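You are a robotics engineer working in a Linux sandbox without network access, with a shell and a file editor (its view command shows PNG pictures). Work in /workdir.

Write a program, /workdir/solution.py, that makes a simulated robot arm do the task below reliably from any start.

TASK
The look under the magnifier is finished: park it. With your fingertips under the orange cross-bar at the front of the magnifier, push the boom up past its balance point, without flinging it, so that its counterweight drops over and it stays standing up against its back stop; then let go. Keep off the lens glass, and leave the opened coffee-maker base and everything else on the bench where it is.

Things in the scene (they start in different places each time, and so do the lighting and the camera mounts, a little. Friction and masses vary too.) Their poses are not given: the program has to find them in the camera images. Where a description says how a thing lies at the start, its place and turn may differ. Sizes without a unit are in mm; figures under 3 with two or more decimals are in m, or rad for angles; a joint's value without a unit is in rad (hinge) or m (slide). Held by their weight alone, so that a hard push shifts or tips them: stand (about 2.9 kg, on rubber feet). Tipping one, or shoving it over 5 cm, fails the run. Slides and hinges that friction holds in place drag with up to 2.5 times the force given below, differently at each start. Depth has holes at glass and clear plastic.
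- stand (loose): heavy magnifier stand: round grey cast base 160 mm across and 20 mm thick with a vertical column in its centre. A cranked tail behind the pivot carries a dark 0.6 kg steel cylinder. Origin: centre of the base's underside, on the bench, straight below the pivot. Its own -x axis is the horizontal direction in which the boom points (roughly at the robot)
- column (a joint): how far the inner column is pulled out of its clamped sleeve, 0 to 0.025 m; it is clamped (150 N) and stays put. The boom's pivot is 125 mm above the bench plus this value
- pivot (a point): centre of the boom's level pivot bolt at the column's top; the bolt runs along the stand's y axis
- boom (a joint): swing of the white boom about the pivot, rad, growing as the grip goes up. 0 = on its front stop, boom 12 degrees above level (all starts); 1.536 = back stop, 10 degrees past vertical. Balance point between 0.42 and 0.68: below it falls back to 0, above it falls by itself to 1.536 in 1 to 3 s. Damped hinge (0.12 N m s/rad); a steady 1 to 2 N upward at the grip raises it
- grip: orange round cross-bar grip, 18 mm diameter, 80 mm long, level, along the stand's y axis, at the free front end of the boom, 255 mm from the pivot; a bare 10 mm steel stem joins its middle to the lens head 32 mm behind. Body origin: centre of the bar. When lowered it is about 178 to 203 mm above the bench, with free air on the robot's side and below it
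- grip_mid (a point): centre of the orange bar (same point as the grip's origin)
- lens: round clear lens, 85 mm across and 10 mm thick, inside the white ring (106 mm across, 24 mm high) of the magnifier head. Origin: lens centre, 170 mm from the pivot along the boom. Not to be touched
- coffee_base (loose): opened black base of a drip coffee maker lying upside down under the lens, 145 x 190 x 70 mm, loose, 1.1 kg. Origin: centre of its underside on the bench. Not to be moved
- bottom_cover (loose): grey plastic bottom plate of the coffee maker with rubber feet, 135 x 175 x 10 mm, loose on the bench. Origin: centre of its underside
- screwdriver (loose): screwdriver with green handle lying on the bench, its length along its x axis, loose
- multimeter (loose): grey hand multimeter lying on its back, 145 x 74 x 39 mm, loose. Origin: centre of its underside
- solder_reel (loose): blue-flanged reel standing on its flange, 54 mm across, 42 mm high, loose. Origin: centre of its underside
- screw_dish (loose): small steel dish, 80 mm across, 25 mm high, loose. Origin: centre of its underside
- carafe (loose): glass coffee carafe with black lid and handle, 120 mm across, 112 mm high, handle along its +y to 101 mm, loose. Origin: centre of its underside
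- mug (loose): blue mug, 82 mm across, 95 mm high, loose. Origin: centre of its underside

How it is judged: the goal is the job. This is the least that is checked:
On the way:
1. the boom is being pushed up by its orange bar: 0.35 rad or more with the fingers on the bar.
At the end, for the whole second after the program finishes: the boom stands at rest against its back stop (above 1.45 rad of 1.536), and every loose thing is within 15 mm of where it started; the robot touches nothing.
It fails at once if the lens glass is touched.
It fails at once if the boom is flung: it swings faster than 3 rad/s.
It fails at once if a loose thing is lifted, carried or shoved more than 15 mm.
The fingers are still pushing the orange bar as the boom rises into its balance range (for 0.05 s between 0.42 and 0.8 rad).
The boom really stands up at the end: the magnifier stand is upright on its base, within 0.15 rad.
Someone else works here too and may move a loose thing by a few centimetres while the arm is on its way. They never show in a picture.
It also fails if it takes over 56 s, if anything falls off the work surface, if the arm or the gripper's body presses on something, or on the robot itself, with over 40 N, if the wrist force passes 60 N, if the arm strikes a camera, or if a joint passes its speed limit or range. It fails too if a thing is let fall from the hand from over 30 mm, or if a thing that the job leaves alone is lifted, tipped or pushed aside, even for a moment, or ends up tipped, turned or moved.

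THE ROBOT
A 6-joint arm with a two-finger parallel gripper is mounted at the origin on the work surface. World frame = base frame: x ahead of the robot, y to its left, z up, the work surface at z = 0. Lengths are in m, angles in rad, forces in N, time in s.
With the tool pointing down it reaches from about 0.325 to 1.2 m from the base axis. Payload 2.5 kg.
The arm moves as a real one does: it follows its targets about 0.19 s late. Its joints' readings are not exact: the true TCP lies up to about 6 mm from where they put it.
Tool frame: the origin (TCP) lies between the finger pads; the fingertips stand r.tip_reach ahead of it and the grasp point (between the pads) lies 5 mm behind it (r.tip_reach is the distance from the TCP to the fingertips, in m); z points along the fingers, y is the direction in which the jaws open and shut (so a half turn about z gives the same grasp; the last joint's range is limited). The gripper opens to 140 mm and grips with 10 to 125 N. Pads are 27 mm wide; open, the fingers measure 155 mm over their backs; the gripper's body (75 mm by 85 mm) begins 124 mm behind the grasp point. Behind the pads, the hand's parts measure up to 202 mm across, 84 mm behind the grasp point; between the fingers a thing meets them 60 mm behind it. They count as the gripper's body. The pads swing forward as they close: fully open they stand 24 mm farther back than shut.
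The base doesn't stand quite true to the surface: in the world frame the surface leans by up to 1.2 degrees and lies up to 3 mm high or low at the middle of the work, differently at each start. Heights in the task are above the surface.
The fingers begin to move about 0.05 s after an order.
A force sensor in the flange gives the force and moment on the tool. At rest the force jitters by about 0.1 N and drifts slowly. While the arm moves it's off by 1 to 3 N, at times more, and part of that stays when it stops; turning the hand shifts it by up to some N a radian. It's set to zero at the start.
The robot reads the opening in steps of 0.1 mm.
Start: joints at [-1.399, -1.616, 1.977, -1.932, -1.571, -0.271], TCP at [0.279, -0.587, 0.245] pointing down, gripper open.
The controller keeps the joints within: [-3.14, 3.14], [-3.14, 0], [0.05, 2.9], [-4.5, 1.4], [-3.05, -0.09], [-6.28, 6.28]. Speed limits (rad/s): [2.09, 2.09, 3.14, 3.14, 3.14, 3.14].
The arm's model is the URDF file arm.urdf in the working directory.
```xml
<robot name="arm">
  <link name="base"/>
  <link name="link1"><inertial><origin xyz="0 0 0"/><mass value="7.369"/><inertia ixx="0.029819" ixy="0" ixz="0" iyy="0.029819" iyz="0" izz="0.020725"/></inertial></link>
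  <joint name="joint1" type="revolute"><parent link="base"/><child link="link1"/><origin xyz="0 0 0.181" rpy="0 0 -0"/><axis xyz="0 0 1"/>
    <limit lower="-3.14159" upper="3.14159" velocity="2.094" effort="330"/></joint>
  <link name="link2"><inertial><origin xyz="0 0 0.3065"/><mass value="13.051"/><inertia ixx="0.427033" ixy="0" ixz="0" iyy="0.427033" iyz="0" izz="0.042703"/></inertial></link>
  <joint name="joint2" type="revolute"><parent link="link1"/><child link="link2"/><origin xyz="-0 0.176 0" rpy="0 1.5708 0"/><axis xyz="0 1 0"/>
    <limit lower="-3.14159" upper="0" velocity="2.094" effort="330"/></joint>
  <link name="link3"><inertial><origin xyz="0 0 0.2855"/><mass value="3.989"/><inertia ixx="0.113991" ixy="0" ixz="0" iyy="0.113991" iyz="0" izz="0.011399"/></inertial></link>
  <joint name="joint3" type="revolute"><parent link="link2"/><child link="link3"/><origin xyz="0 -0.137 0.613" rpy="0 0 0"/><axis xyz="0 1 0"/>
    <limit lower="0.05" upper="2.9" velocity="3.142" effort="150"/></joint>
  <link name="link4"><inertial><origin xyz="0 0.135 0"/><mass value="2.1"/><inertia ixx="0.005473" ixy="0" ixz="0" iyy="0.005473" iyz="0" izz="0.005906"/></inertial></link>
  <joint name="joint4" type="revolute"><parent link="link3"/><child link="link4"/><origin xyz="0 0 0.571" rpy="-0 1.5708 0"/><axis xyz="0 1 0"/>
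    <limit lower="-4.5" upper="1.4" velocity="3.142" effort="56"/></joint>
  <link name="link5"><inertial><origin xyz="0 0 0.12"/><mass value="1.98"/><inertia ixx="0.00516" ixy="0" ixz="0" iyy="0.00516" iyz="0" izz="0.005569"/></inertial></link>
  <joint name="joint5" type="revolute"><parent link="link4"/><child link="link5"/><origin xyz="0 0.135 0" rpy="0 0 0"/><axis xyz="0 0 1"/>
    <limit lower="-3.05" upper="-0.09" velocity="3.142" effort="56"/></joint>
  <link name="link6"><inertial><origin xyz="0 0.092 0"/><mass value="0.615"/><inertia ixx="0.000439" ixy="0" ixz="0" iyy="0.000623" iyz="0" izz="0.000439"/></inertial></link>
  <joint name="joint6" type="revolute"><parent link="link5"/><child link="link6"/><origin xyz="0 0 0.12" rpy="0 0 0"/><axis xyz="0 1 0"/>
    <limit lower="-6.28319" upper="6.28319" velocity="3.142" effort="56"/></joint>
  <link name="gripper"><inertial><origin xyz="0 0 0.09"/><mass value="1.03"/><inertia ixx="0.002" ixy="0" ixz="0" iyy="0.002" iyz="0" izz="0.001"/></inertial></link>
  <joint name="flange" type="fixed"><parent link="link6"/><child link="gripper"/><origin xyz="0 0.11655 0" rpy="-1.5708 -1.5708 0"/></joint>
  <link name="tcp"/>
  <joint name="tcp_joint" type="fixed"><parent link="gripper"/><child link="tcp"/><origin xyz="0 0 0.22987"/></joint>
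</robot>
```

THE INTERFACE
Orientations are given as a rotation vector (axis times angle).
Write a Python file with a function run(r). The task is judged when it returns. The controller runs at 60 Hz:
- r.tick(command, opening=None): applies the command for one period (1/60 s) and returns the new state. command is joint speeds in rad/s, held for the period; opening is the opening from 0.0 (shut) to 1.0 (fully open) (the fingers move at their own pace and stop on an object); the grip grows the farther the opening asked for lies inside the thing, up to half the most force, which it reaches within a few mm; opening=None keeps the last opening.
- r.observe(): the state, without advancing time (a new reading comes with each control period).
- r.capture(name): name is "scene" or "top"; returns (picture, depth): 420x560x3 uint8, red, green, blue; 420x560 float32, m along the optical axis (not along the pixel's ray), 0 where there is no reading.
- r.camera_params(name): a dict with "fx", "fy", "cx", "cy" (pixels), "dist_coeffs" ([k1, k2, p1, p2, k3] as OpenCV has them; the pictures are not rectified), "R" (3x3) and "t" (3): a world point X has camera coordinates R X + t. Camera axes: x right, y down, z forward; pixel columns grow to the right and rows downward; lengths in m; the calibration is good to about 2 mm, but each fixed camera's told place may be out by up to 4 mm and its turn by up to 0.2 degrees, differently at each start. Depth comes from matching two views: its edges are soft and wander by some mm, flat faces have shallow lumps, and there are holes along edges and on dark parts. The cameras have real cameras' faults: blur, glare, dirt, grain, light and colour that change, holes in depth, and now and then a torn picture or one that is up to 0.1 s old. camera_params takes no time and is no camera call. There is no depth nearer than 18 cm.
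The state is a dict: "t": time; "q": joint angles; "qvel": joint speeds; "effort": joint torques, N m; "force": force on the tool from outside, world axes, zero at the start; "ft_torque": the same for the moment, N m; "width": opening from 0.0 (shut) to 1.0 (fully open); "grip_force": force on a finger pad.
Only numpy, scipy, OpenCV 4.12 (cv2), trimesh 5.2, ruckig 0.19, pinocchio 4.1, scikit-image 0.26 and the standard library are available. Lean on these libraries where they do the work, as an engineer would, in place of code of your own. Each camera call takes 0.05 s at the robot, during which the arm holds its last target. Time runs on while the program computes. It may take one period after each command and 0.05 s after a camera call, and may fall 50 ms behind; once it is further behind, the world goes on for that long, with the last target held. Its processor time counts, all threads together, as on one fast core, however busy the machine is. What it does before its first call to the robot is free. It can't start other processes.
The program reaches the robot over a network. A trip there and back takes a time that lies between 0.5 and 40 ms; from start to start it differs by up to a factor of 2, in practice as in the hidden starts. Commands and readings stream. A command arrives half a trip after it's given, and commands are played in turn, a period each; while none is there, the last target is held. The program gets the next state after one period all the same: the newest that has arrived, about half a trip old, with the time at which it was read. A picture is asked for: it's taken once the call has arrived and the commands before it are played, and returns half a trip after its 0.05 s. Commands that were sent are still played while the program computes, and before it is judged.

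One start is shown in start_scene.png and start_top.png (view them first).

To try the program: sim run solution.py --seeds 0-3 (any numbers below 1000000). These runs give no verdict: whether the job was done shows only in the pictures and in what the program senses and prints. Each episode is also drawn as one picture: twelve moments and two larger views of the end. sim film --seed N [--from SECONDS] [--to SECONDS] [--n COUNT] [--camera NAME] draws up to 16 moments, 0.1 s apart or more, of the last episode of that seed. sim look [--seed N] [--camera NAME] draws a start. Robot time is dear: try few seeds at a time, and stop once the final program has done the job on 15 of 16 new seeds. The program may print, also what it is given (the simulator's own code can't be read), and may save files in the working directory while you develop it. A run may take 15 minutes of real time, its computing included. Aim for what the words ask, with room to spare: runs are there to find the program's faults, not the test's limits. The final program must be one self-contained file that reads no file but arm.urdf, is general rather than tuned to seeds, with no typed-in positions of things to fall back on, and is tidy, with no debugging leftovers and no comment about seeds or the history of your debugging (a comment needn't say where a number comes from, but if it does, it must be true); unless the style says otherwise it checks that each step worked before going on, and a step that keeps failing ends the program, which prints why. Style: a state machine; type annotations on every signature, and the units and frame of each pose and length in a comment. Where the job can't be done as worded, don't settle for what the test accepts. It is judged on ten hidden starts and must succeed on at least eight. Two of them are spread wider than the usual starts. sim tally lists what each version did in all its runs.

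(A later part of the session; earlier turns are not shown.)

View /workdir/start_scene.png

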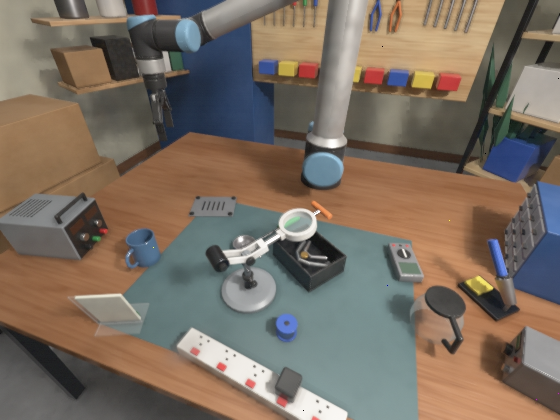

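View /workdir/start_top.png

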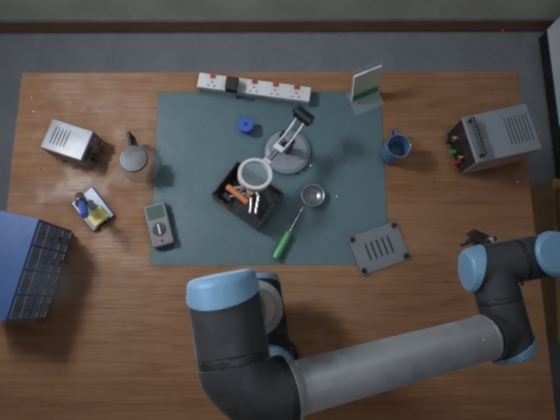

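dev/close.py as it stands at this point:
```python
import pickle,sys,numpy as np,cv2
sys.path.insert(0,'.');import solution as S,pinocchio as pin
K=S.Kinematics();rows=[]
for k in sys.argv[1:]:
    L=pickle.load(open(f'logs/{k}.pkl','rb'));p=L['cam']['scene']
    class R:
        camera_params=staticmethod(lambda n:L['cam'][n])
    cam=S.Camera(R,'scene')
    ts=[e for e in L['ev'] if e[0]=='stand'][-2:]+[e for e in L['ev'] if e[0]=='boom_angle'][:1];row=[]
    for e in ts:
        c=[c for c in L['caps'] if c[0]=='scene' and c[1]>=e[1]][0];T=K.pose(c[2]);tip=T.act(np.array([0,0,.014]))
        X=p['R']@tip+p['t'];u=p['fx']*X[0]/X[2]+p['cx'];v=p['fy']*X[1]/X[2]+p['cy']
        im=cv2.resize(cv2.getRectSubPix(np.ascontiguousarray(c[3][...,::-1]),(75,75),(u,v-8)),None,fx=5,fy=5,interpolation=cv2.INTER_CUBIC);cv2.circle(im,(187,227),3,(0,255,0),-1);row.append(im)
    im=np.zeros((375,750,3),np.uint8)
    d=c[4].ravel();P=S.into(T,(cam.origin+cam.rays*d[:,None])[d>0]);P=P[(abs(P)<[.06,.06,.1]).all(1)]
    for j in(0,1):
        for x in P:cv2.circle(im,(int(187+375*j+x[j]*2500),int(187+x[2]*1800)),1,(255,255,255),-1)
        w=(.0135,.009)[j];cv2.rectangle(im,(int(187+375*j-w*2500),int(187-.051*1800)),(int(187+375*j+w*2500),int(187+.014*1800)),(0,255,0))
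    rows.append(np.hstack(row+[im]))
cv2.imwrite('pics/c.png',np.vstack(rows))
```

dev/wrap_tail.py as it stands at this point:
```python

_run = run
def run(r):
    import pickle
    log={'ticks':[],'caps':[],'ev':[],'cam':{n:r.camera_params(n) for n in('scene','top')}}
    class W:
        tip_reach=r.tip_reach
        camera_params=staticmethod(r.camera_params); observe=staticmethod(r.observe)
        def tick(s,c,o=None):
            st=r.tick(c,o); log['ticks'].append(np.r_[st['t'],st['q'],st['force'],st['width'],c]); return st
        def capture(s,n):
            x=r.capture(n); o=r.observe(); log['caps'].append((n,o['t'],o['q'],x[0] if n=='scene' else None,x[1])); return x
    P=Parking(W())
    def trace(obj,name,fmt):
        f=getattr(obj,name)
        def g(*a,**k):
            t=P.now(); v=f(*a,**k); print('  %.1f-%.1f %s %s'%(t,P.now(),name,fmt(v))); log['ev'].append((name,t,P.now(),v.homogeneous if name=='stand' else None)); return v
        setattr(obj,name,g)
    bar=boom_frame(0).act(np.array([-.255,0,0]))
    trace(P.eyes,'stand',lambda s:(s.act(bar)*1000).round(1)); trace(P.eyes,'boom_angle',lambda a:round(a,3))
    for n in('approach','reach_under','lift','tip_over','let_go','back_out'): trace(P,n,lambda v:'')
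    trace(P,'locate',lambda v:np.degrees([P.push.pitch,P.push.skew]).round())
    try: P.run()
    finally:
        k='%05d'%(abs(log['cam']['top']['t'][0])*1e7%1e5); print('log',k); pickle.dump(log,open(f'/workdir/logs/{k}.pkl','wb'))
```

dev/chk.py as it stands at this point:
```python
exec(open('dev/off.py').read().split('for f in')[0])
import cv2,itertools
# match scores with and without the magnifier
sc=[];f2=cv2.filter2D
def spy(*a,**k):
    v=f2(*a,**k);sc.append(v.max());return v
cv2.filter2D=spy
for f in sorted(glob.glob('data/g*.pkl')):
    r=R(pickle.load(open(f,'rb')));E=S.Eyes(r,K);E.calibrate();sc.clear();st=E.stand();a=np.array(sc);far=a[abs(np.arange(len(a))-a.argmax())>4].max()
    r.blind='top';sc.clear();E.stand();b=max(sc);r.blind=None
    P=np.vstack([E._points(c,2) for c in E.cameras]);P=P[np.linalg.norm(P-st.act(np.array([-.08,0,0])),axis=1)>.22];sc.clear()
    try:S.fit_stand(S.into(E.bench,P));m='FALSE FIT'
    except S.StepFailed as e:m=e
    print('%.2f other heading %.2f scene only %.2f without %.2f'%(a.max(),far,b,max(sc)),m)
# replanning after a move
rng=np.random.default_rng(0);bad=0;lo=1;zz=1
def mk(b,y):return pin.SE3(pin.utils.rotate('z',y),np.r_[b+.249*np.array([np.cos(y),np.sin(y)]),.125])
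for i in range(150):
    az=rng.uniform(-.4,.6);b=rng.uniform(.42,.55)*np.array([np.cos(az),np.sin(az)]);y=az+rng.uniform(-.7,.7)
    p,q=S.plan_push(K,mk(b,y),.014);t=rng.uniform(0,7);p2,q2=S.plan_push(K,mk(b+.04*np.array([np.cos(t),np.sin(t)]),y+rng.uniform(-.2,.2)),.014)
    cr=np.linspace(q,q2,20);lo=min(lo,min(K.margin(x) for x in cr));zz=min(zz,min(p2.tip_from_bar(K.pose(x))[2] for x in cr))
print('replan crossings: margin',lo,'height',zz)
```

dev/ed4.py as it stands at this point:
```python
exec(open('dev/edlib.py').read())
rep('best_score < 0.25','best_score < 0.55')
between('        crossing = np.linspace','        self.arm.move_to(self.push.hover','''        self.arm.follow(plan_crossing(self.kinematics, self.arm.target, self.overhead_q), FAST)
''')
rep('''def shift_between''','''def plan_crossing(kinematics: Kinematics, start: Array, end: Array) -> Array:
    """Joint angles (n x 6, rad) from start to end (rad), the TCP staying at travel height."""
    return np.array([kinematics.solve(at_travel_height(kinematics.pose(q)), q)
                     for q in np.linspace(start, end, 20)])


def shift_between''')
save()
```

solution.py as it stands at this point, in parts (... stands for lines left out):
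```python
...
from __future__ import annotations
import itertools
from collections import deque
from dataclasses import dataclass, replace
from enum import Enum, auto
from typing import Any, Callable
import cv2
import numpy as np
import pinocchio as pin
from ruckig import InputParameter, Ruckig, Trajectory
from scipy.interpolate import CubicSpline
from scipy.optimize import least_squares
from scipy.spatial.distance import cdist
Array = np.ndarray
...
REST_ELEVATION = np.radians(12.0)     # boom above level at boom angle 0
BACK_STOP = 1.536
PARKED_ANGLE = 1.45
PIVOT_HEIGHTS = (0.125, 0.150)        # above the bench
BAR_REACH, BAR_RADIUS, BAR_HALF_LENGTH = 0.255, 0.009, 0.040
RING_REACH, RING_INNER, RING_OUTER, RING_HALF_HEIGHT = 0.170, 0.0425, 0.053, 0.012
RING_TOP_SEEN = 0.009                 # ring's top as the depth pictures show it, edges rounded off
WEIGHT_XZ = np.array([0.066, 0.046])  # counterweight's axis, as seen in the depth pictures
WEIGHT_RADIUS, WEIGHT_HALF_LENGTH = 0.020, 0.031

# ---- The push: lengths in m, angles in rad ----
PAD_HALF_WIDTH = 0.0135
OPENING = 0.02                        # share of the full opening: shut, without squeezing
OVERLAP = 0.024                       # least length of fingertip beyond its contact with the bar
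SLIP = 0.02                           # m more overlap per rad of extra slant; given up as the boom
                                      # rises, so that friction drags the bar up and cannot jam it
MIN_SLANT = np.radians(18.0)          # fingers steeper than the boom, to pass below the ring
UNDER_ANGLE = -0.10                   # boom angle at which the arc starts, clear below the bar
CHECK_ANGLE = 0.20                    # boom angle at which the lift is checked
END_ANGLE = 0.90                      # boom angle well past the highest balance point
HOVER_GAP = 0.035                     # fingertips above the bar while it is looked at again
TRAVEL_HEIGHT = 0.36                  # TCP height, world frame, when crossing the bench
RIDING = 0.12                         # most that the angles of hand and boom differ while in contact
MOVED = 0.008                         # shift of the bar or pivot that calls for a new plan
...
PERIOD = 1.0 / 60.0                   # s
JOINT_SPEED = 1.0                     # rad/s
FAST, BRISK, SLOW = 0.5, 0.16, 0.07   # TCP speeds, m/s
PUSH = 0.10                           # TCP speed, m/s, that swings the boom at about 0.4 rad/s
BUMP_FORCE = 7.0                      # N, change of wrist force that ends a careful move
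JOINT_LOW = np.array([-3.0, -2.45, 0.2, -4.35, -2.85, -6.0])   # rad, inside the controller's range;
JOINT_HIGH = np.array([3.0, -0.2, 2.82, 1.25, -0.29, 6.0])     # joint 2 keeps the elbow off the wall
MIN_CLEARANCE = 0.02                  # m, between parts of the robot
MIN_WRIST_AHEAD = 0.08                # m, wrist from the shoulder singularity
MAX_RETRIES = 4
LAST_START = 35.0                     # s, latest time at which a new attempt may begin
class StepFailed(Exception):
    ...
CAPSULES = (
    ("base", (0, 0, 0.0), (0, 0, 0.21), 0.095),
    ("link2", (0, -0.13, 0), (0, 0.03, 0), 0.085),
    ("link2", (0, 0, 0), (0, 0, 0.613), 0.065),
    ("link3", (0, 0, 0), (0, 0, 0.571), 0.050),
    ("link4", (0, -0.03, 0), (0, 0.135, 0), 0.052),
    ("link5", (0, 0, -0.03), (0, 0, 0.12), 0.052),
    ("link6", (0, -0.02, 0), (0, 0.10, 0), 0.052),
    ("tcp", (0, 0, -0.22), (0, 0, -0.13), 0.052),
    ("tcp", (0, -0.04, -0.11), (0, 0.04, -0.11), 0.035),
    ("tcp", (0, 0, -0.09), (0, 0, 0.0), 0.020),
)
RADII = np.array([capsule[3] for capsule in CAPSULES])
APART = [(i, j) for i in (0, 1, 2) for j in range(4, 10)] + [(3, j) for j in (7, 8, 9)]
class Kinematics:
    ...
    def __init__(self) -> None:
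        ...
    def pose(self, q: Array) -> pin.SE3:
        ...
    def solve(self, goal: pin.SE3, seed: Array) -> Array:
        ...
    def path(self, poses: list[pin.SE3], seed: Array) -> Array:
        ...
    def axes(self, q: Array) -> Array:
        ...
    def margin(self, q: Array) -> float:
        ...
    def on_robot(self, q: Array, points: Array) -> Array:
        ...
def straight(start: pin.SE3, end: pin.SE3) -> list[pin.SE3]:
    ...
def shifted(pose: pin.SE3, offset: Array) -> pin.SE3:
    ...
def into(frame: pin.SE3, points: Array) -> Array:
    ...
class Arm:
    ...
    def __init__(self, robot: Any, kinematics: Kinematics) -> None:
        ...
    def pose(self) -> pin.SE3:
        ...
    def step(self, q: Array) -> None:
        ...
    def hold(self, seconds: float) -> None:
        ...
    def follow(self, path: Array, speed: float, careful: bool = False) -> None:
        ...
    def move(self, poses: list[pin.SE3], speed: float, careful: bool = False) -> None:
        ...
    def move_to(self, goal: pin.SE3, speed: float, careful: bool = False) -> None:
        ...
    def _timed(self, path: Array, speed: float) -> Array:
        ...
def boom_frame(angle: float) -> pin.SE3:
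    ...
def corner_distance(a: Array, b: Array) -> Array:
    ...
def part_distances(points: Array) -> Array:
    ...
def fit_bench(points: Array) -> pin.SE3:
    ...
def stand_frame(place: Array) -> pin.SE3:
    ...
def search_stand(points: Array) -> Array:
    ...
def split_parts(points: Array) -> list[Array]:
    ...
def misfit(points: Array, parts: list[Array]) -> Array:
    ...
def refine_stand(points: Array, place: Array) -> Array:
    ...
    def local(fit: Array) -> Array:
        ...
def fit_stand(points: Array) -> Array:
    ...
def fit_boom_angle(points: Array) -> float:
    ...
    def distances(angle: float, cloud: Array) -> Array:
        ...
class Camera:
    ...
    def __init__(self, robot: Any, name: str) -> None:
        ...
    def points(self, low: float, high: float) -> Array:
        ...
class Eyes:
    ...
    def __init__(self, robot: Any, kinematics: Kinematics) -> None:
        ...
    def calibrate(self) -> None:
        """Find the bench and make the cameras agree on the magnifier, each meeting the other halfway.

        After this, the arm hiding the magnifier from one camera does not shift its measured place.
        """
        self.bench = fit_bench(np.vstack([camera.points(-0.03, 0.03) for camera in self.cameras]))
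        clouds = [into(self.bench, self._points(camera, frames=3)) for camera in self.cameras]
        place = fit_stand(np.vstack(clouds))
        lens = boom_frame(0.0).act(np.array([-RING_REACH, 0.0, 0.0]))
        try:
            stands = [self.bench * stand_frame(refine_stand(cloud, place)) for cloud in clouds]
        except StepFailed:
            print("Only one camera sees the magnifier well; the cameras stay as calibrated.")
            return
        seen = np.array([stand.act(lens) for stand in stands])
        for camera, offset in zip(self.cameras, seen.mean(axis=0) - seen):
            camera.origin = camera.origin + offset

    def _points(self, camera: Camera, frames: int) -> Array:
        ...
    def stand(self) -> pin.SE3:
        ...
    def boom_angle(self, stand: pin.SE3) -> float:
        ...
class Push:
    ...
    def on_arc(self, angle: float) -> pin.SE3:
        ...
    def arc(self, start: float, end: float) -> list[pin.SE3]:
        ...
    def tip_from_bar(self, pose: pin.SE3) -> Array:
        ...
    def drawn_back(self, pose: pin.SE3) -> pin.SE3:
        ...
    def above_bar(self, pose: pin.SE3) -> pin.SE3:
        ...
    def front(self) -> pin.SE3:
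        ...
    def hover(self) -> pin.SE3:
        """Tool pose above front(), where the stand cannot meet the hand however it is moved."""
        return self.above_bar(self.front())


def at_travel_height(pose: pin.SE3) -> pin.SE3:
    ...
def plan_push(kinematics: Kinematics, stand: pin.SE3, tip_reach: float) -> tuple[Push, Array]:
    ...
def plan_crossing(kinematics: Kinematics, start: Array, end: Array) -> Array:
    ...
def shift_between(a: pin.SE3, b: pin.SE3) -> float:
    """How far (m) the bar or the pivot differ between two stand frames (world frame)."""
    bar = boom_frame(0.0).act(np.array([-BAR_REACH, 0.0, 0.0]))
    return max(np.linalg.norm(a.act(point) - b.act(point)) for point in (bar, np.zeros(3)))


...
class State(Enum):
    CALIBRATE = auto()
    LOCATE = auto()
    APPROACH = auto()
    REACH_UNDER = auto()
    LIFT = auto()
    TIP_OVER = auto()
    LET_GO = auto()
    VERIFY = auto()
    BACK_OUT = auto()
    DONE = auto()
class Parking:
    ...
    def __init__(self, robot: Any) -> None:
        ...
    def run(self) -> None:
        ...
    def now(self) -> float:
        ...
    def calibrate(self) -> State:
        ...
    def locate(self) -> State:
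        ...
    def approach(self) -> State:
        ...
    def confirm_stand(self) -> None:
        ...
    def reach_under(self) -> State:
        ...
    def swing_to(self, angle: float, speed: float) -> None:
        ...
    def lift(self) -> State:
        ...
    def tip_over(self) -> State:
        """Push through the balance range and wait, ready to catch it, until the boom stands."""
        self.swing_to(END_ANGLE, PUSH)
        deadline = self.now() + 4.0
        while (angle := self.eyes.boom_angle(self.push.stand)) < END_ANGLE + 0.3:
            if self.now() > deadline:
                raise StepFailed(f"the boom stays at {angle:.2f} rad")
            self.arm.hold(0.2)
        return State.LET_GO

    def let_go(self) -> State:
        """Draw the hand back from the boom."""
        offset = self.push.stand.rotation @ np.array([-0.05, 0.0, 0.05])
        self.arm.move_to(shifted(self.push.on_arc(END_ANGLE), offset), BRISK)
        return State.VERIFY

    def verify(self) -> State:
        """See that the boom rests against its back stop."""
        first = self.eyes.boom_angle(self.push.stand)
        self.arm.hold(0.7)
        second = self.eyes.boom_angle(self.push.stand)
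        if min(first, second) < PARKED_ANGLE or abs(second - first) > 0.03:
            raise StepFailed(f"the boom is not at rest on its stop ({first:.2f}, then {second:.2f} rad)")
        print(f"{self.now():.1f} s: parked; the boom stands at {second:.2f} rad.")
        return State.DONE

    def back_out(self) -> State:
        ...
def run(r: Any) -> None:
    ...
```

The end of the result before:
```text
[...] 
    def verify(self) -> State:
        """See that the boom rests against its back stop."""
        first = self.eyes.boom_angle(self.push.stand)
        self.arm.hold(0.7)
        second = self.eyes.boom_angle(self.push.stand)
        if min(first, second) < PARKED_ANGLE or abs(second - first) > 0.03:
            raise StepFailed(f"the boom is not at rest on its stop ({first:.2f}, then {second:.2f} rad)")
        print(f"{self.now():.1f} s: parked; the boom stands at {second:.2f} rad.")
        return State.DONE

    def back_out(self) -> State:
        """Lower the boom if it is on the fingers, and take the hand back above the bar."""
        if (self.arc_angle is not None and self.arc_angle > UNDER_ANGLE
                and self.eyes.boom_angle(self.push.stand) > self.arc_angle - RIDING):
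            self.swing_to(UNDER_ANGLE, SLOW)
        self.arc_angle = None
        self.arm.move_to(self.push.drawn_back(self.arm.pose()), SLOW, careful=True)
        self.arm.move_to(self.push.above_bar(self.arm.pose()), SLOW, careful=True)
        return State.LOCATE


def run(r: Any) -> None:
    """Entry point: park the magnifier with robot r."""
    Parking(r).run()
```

```bash
cd /workdir; python3 - <<'E'
s=open('dev/wrap_tail.py').read()
s=s.replace("log['caps'].append((n,o['t'],o['q'],x[0] if n=='scene' else None,x[1]))","n=='scene' and log['caps'].append((n,o['t'],o['q'],x[0],x[1].astype(np.float16)))")
s=s.replace("    P=Parking(W())","""    sc=[];f2=cv2.filter2D
    def spy(*a,**k):
        v=f2(*a,**k);sc.append(v.max());return v
    cv2.filter2D=spy
    P=Parking(W())""").replace("lambda s:(s.act(bar)*1000).round(1)","lambda s:((s.act(bar)*1000).round(1).tolist(),round(float(max(sc[-35:])),2))").replace("for n in('approach','reach_under','lift','tip_over','let_go','back_out'): trace(P,n,lambda v:'')","")
open('dev/wrap_tail.py','w').write(s)
E
cat solution.py dev/wrap_tail.py > dev/w.py; sim run dev/w.py --seeds 5-8
```

```text
seed 5: ran (21.61 s, 0.99 s of it while the program computed)
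  peaks (forces smoothed over 0.04 s; joint_speed as a share of its limit): {'wrist_N': 2.47, 'joint_speed': 0.45}
  printed:
      0.8-1.2 stand ([527.2, 110.4, 180.9], 0.85)
      0.8-1.2 locate [40.  0.]
      6.8-7.2 stand ([527.1, 109.7, 180.7], 0.85)
      8.9-9.4 stand ([527.6, 110.0, 180.9], 0.83)
      11.7-12.1 stand ([527.2, 110.0, 180.7], 0.86)
      15.1-15.2 boom_angle 0.194
      17.9-18.0 boom_angle 1.546
      19.4-19.5 boom_angle 1.542
      20.2-20.3 boom_angle 1.519
    20.3 s: parked; the boom stands at 1.52 rad.
    log 75939
seed 6: ran (21.71 s, 0.9 s of it while the program computed)
  peaks (forces smoothed over 0.04 s; joint_speed as a share of its limit): {'wrist_N': 1.81, 'joint_speed': 0.32}
  printed:
      0.8-1.2 stand ([463.5, -36.6, 206.8], 0.83)
      0.8-1.2 locate [40. 40.]
      6.6-7.0 stand ([464.0, -36.8, 206.5], 0.83)
      8.7-9.1 stand ([463.5, -36.5, 206.7], 0.84)
      11.8-12.2 stand ([463.6, -36.7, 206.3], 0.82)
      15.2-15.3 boom_angle 0.206
      18.0-18.1 boom_angle 1.523
      19.5-19.6 boom_angle 1.513
      20.3-20.4 boom_angle 1.513
    20.4 s: parked; the boom stands at 1.51 rad.
    log 39339
seed 7: ran (21.87 s, 0.86 s of it while the program computed)
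  peaks (forces smoothed over 0.04 s; joint_speed as a share of its limit): {'wrist_N': 2.36, 'joint_speed': 0.43}
  printed:
      0.7-1.1 stand ([393.8, 222.2, 192.5], 0.81)
      0.7-1.1 locate [ 45. -20.]
      7.2-7.6 stand ([393.5, 222.4, 192.9], 0.81)
      9.3-9.7 stand ([394.2, 222.9, 193.0], 0.8)
      11.9-12.3 stand ([394.1, 222.1, 192.6], 0.82)
      15.3-15.5 boom_angle 0.199
      18.2-18.3 boom_angle 1.498
      19.6-19.8 boom_angle 1.509
      20.5-20.6 boom_angle 1.509
    20.6 s: parked; the boom stands at 1.51 rad.
    log 95078
seed 8: ran (21.58 s, 0.75 s of it while the program computed)
  peaks (forces smoothed over 0.04 s; joint_speed as a share of its limit): {'wrist_N': 1.8, 'joint_speed': 0.32}
  printed:
      0.7-1.0 stand ([448.3, 31.8, 199.5], 0.81)
      0.7-1.0 locate [40. 40.]
      6.5-6.9 stand ([448.4, 31.7, 198.8], 0.78)
      8.7-9.0 stand ([448.4, 32.5, 199.1], 0.81)
      11.7-12.1 stand ([448.5, 31.6, 199.6], 0.82)
      15.1-15.2 boom_angle 0.2
      17.9-18.0 boom_angle 1.523
      19.3-19.5 boom_angle 1.512
      20.2-20.3 boom_angle 1.513
    20.3 s: parked; the boom stands at 1.51 rad.
    log 15151
seed 5 drawn, picture: /workdir/pics/film_20_5.png
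seed 6 drawn, picture: /workdir/pics/film_20_6.png
seed 7 drawn, picture: /workdir/pics/film_20_7.png
seed 8 drawn, picture: /workdir/pics/film_20_8.png
4 run
```

```bash
cd /workdir; python3 dev/close.py 75939 39339 95078 15151
```

View /workdir/pics/c.png

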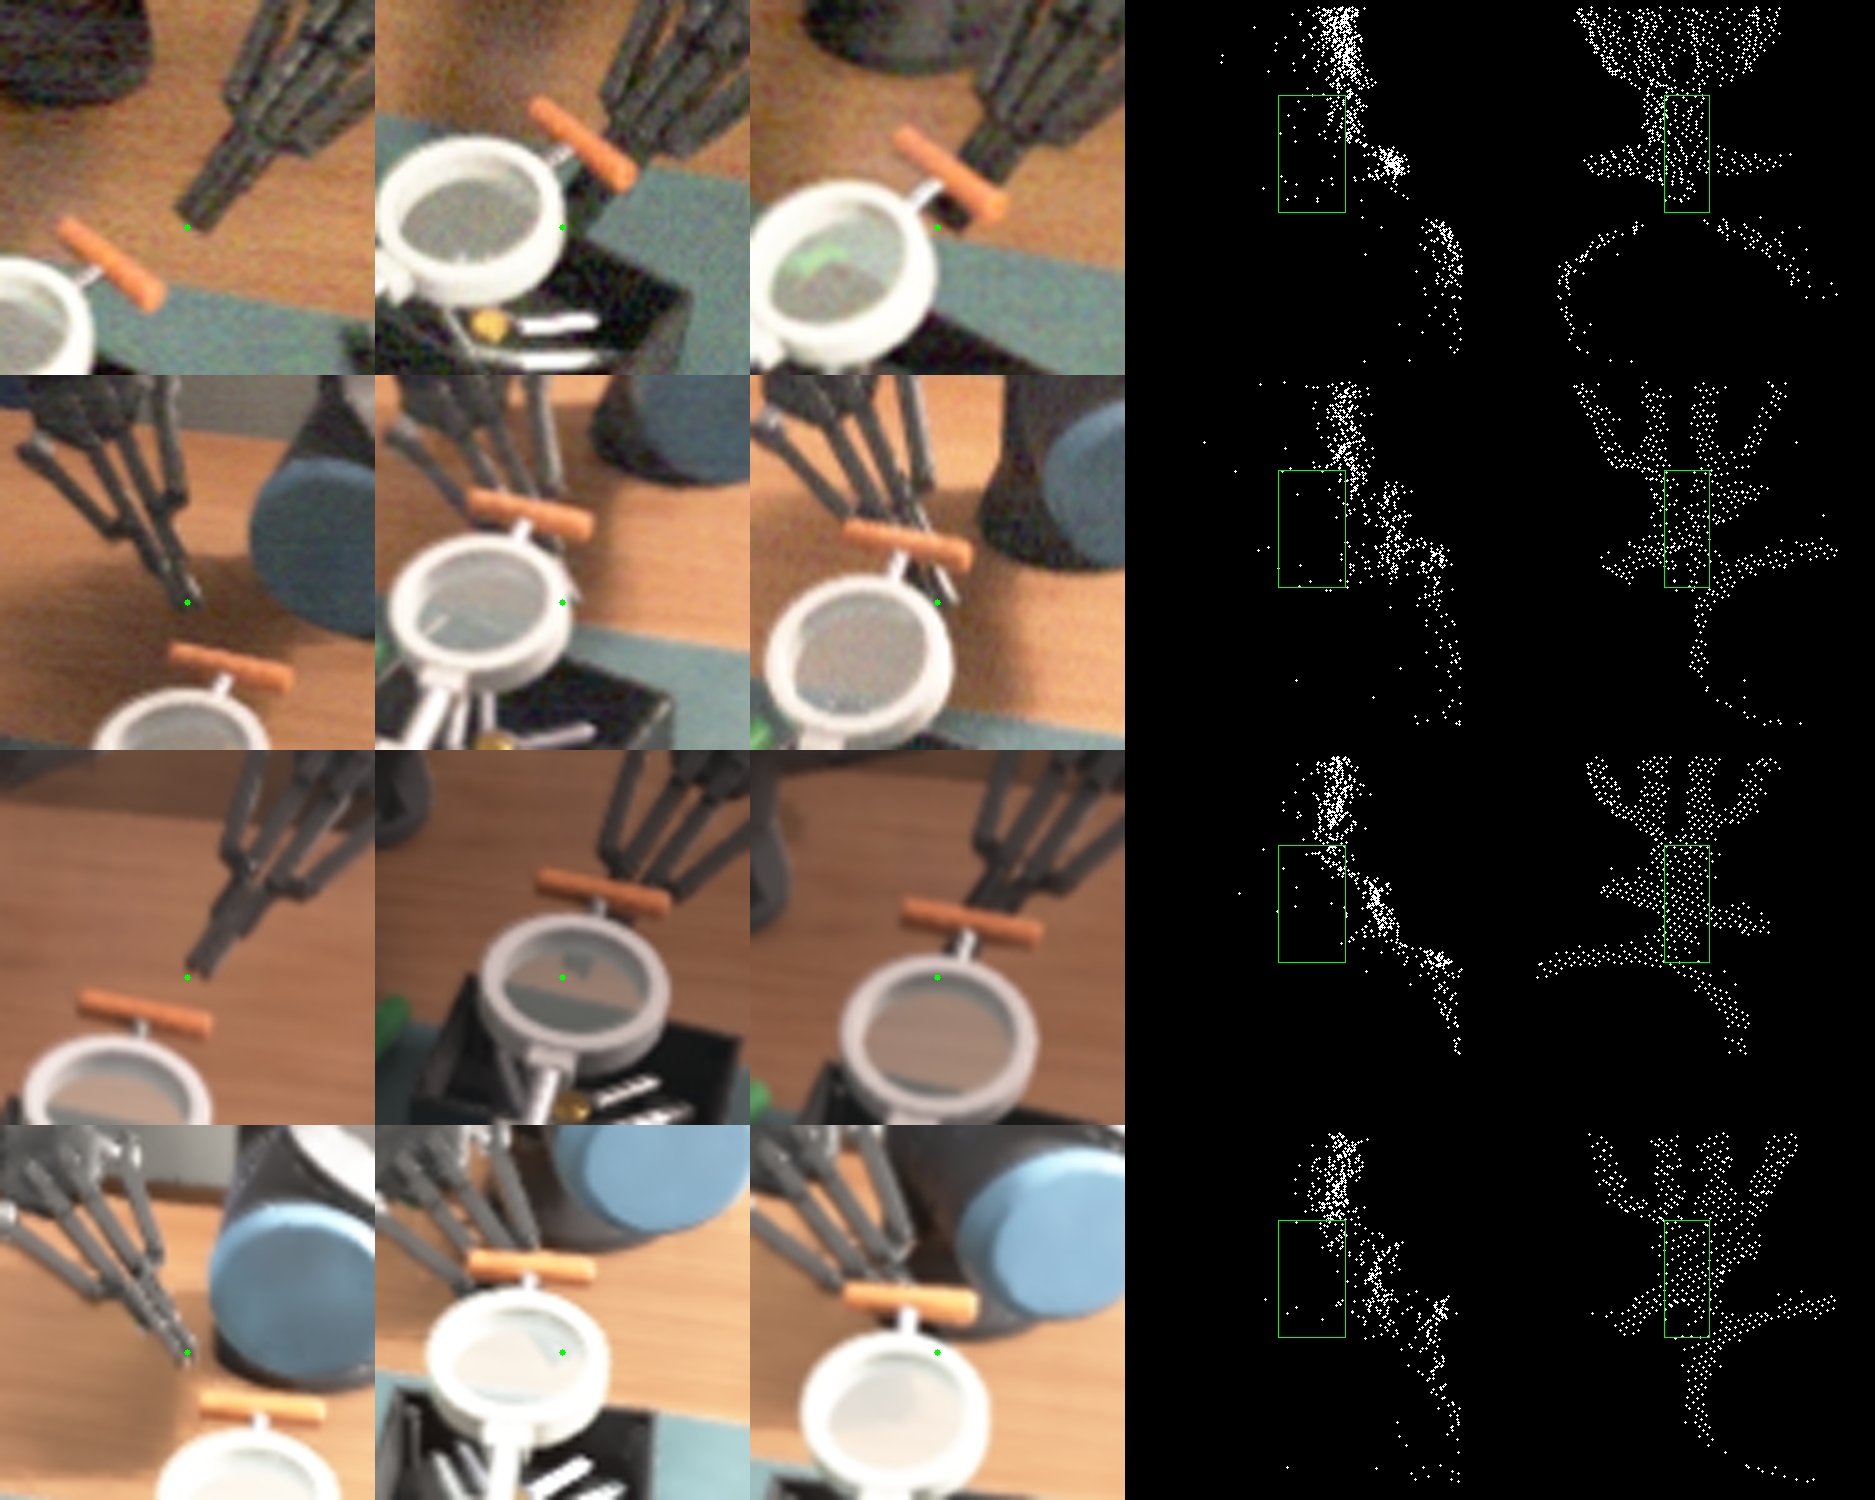

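```bash
cd /workdir; cat > dev/ed5.py <<'E'
exec(open('dev/edlib.py').read())
rep('abs(second - first) > 0.03','abs(second - first) > 0.04')
rep('and wait, ready to catch it, until the boom stands.','and stay below the boom until it has gone over.')
rep('np.array([-0.05, 0.0, 0.05])','np.array([-0.05, 0.0, 0.05])     # world axes, m')
rep('''        lens = boom_frame(0.0).act(np.array([-RING_REACH, 0.0, 0.0]))''','''        lens = boom_frame(0.0).act(np.array([-RING_REACH, 0.0, 0.0]))         # stand frame, m''')
rep('''    bar = boom_frame(0.0).act(np.array([-BAR_REACH, 0.0, 0.0]))''','''    bar = boom_frame(0.0).act(np.array([-BAR_REACH, 0.0, 0.0]))               # stand frame, m''')
rep('the cameras stay as calibrated','the cameras are not lined up')
rep('so that friction drags the bar up and cannot jam it','so that friction helps the bar up instead of jamming it')
rep('least length of fingertip beyond','least length of fingertip beyond')
rep("Tool pose above front(), where the stand cannot meet the hand however it is moved.","Tool pose above front(), with the whole hand higher than the lowered magnifier.")
save()
E
python3 dev/ed5.py; sim run solution.py --seeds 100-107
```

```text
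seed 100: ran (21.8 s, 0.88 s of it while the program computed)
  peaks (forces smoothed over 0.04 s; joint_speed as a share of its limit): {'wrist_N': 2.35, 'joint_speed': 0.42}
  printed:
    20.5 s: parked; the boom stands at 1.52 rad.
seed 101: ran (21.34 s, 1.11 s of it while the program computed)
  peaks (forces smoothed over 0.04 s; joint_speed as a share of its limit): {'wrist_N': 1.8, 'joint_speed': 0.32}
  printed:
    20.0 s: parked; the boom stands at 1.52 rad.
seed 102: ran (21.62 s, 0.94 s of it while the program computed)
  peaks (forces smoothed over 0.04 s; joint_speed as a share of its limit): {'wrist_N': 2.41, 'joint_speed': 0.43}
  printed:
    20.3 s: parked; the boom stands at 1.51 rad.
seed 103: ran (21.73 s, 0.96 s of it while the program computed)
  peaks (forces smoothed over 0.04 s; joint_speed as a share of its limit): {'wrist_N': 1.83, 'joint_speed': 0.32}
  printed:
    20.4 s: parked; the boom stands at 1.52 rad.
seed 104: ran (21.32 s, 0.87 s of it while the program computed)
  peaks (forces smoothed over 0.04 s; joint_speed as a share of its limit): {'wrist_N': 1.82, 'joint_speed': 0.32}
  printed:
    20.0 s: parked; the boom stands at 1.51 rad.
seed 105: ran (21.92 s, 1.04 s of it while the program computed)
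  peaks (forces smoothed over 0.04 s; joint_speed as a share of its limit): {'wrist_N': 1.81, 'joint_speed': 0.32}
  printed:
    20.6 s: parked; the boom stands at 1.52 rad.
seed 106: ran (21.62 s, 0.78 s of it while the program computed)
  peaks (forces smoothed over 0.04 s; joint_speed as a share of its limit): {'wrist_N': 1.79, 'joint_speed': 0.32}
  printed:
    20.3 s: parked; the boom stands at 1.52 rad.
seed 107: ran (21.72 s, 0.87 s of it while the program computed)
  peaks (forces smoothed over 0.04 s; joint_speed as a share of its limit): {'wrist_N': 1.83, 'joint_speed': 0.32}
  printed:
    20.4 s: parked; the boom stands at 1.51 rad.
seed 100 drawn, picture: /workdir/pics/film_28_100.png
seed 101 drawn, picture: /workdir/pics/film_28_101.png
seed 102 drawn, picture: /workdir/pics/film_28_102.png
seed 103 drawn, picture: /workdir/pics/film_28_103.png
seed 104 drawn, picture: /workdir/pics/film_28_104.png
seed 105 drawn, picture: /workdir/pics/film_28_105.png
seed 106 drawn, picture: /workdir/pics/film_28_106.png
seed 107 drawn, picture: /workdir/pics/film_28_107.png
8 run
```

```bash
cd /workdir; sim run solution.py --seeds 108-115 | grep -v drawn; sim tally; python3 - <<'E'
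import cv2,glob,numpy as np
fs=[sorted(glob.glob(f'pics/film_*_{s}.png'))[-1] for s in range(100,116)]
t=[]
for s,f in zip(range(100,116),fs):
    im=cv2.imread(f);a=cv2.resize(im[40:210,70:240],(240,240));b=cv2.resize(im[755:1095,740:1080],(240,240));x=np.hstack([a,b]);cv2.putText(x,str(s),(5,20),0,.7,(0,255,255),2);t.append(x)
cv2.imwrite('pics/ends.png',np.vstack([np.hstack(t[i:i+4]) for i in range(0,16,4)]))
E
```

View /workdir/pics/ends.png

```text
seed 108: ran (21.82 s, 1.08 s of it while the program computed)
  peaks (forces smoothed over 0.04 s; joint_speed as a share of its limit): {'wrist_N': 2.38, 'joint_speed': 0.43}
  printed:
    20.5 s: parked; the boom stands at 1.52 rad.
seed 109: ran (21.59 s, 1.18 s of it while the program computed)
  peaks (forces smoothed over 0.04 s; joint_speed as a share of its limit): {'wrist_N': 1.81, 'joint_speed': 0.32}
  printed:
    20.3 s: parked; the boom stands at 1.51 rad.
seed 110: ran (22.61 s, 1.88 s of it while the program computed)
  peaks (forces smoothed over 0.04 s; joint_speed as a share of its limit): {'wrist_N': 1.84, 'joint_speed': 0.32}
  printed:
    21.3 s: parked; the boom stands at 1.51 rad.
seed 111: ran (21.58 s, 1.08 s of it while the program computed)
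  peaks (forces smoothed over 0.04 s; joint_speed as a share of its limit): {'wrist_N': 1.82, 'joint_speed': 0.32}
  printed:
    20.3 s: parked; the boom stands at 1.51 rad.
seed 112: ran (21.88 s, 0.95 s of it while the program computed)
  peaks (forces smoothed over 0.04 s; joint_speed as a share of its limit): {'wrist_N': 2.42, 'joint_speed': 0.44}
  printed:
    20.6 s: parked; the boom stands at 1.51 rad.
seed 113: ran (21.41 s, 0.98 s of it while the program computed)
  peaks (forces smoothed over 0.04 s; joint_speed as a share of its limit): {'wrist_N': 1.84, 'joint_speed': 0.32}
  printed:
    20.1 s: parked; the boom stands at 1.52 rad.
seed 114: ran (21.72 s, 1.12 s of it while the program computed)
  peaks (forces smoothed over 0.04 s; joint_speed as a share of its limit): {'wrist_N': 1.77, 'joint_speed': 0.32}
  printed:
    20.4 s: parked; the boom stands at 1.51 rad.
seed 115: ran (21.73 s, 1.06 s of it while the program computed)
  peaks (forces smoothed over 0.04 s; joint_speed as a share of its limit): {'wrist_N': 2.38, 'joint_speed': 0.42}
  printed:
    20.4 s: parked; the boom stands at 1.51 rad.
8 run
version 1, dev/grab.py: 2 runs, on seeds 0-1; peak wrist force 0 N, highest fall 0 mm, largest shift of a thing to be left alone 0 mm
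version 2, dev/grab.py: 8 runs, on seeds 2-9; peak wrist force 0 N, highest fall 0 mm, largest shift of a thing to be left alone 0 mm
version 3, dev/w.py: 3 runs, on seeds 2-4; peak wrist force 2 N, highest fall 0 mm, largest shift of a thing to be left alone 0 mm
version 4, dev/wf.py: 3 runs, on seeds 2-4; peak wrist force 2 N, highest fall 0 mm, largest shift of a thing to be left alone 0 mm
version 5, dev/w.py: 4 runs, on seeds 5-8; peak wrist force 2 N, highest fall 0 mm, largest shift of a thing to be left alone 0 mm
version 6, solution.py as it stands: 16 runs, on seeds 100-115; peak wrist force 2 N, highest fall 0 mm, largest shift of a thing to be left alone 0 mm
```

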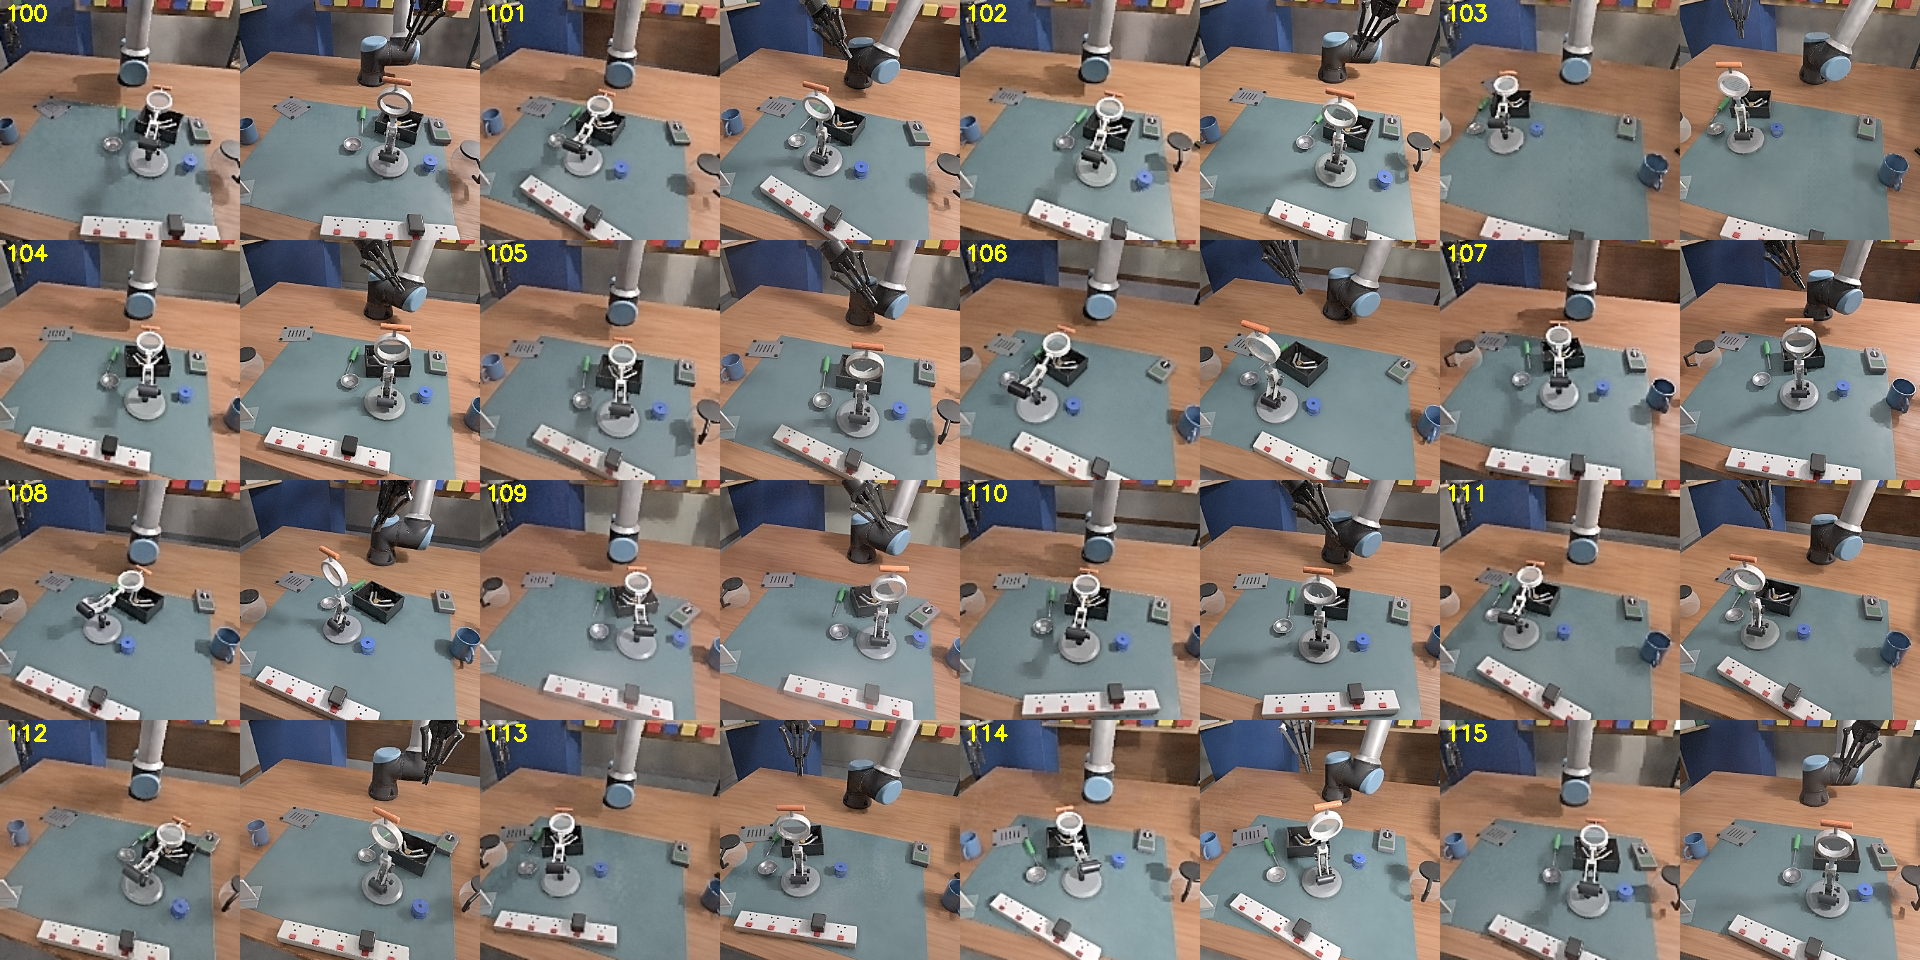

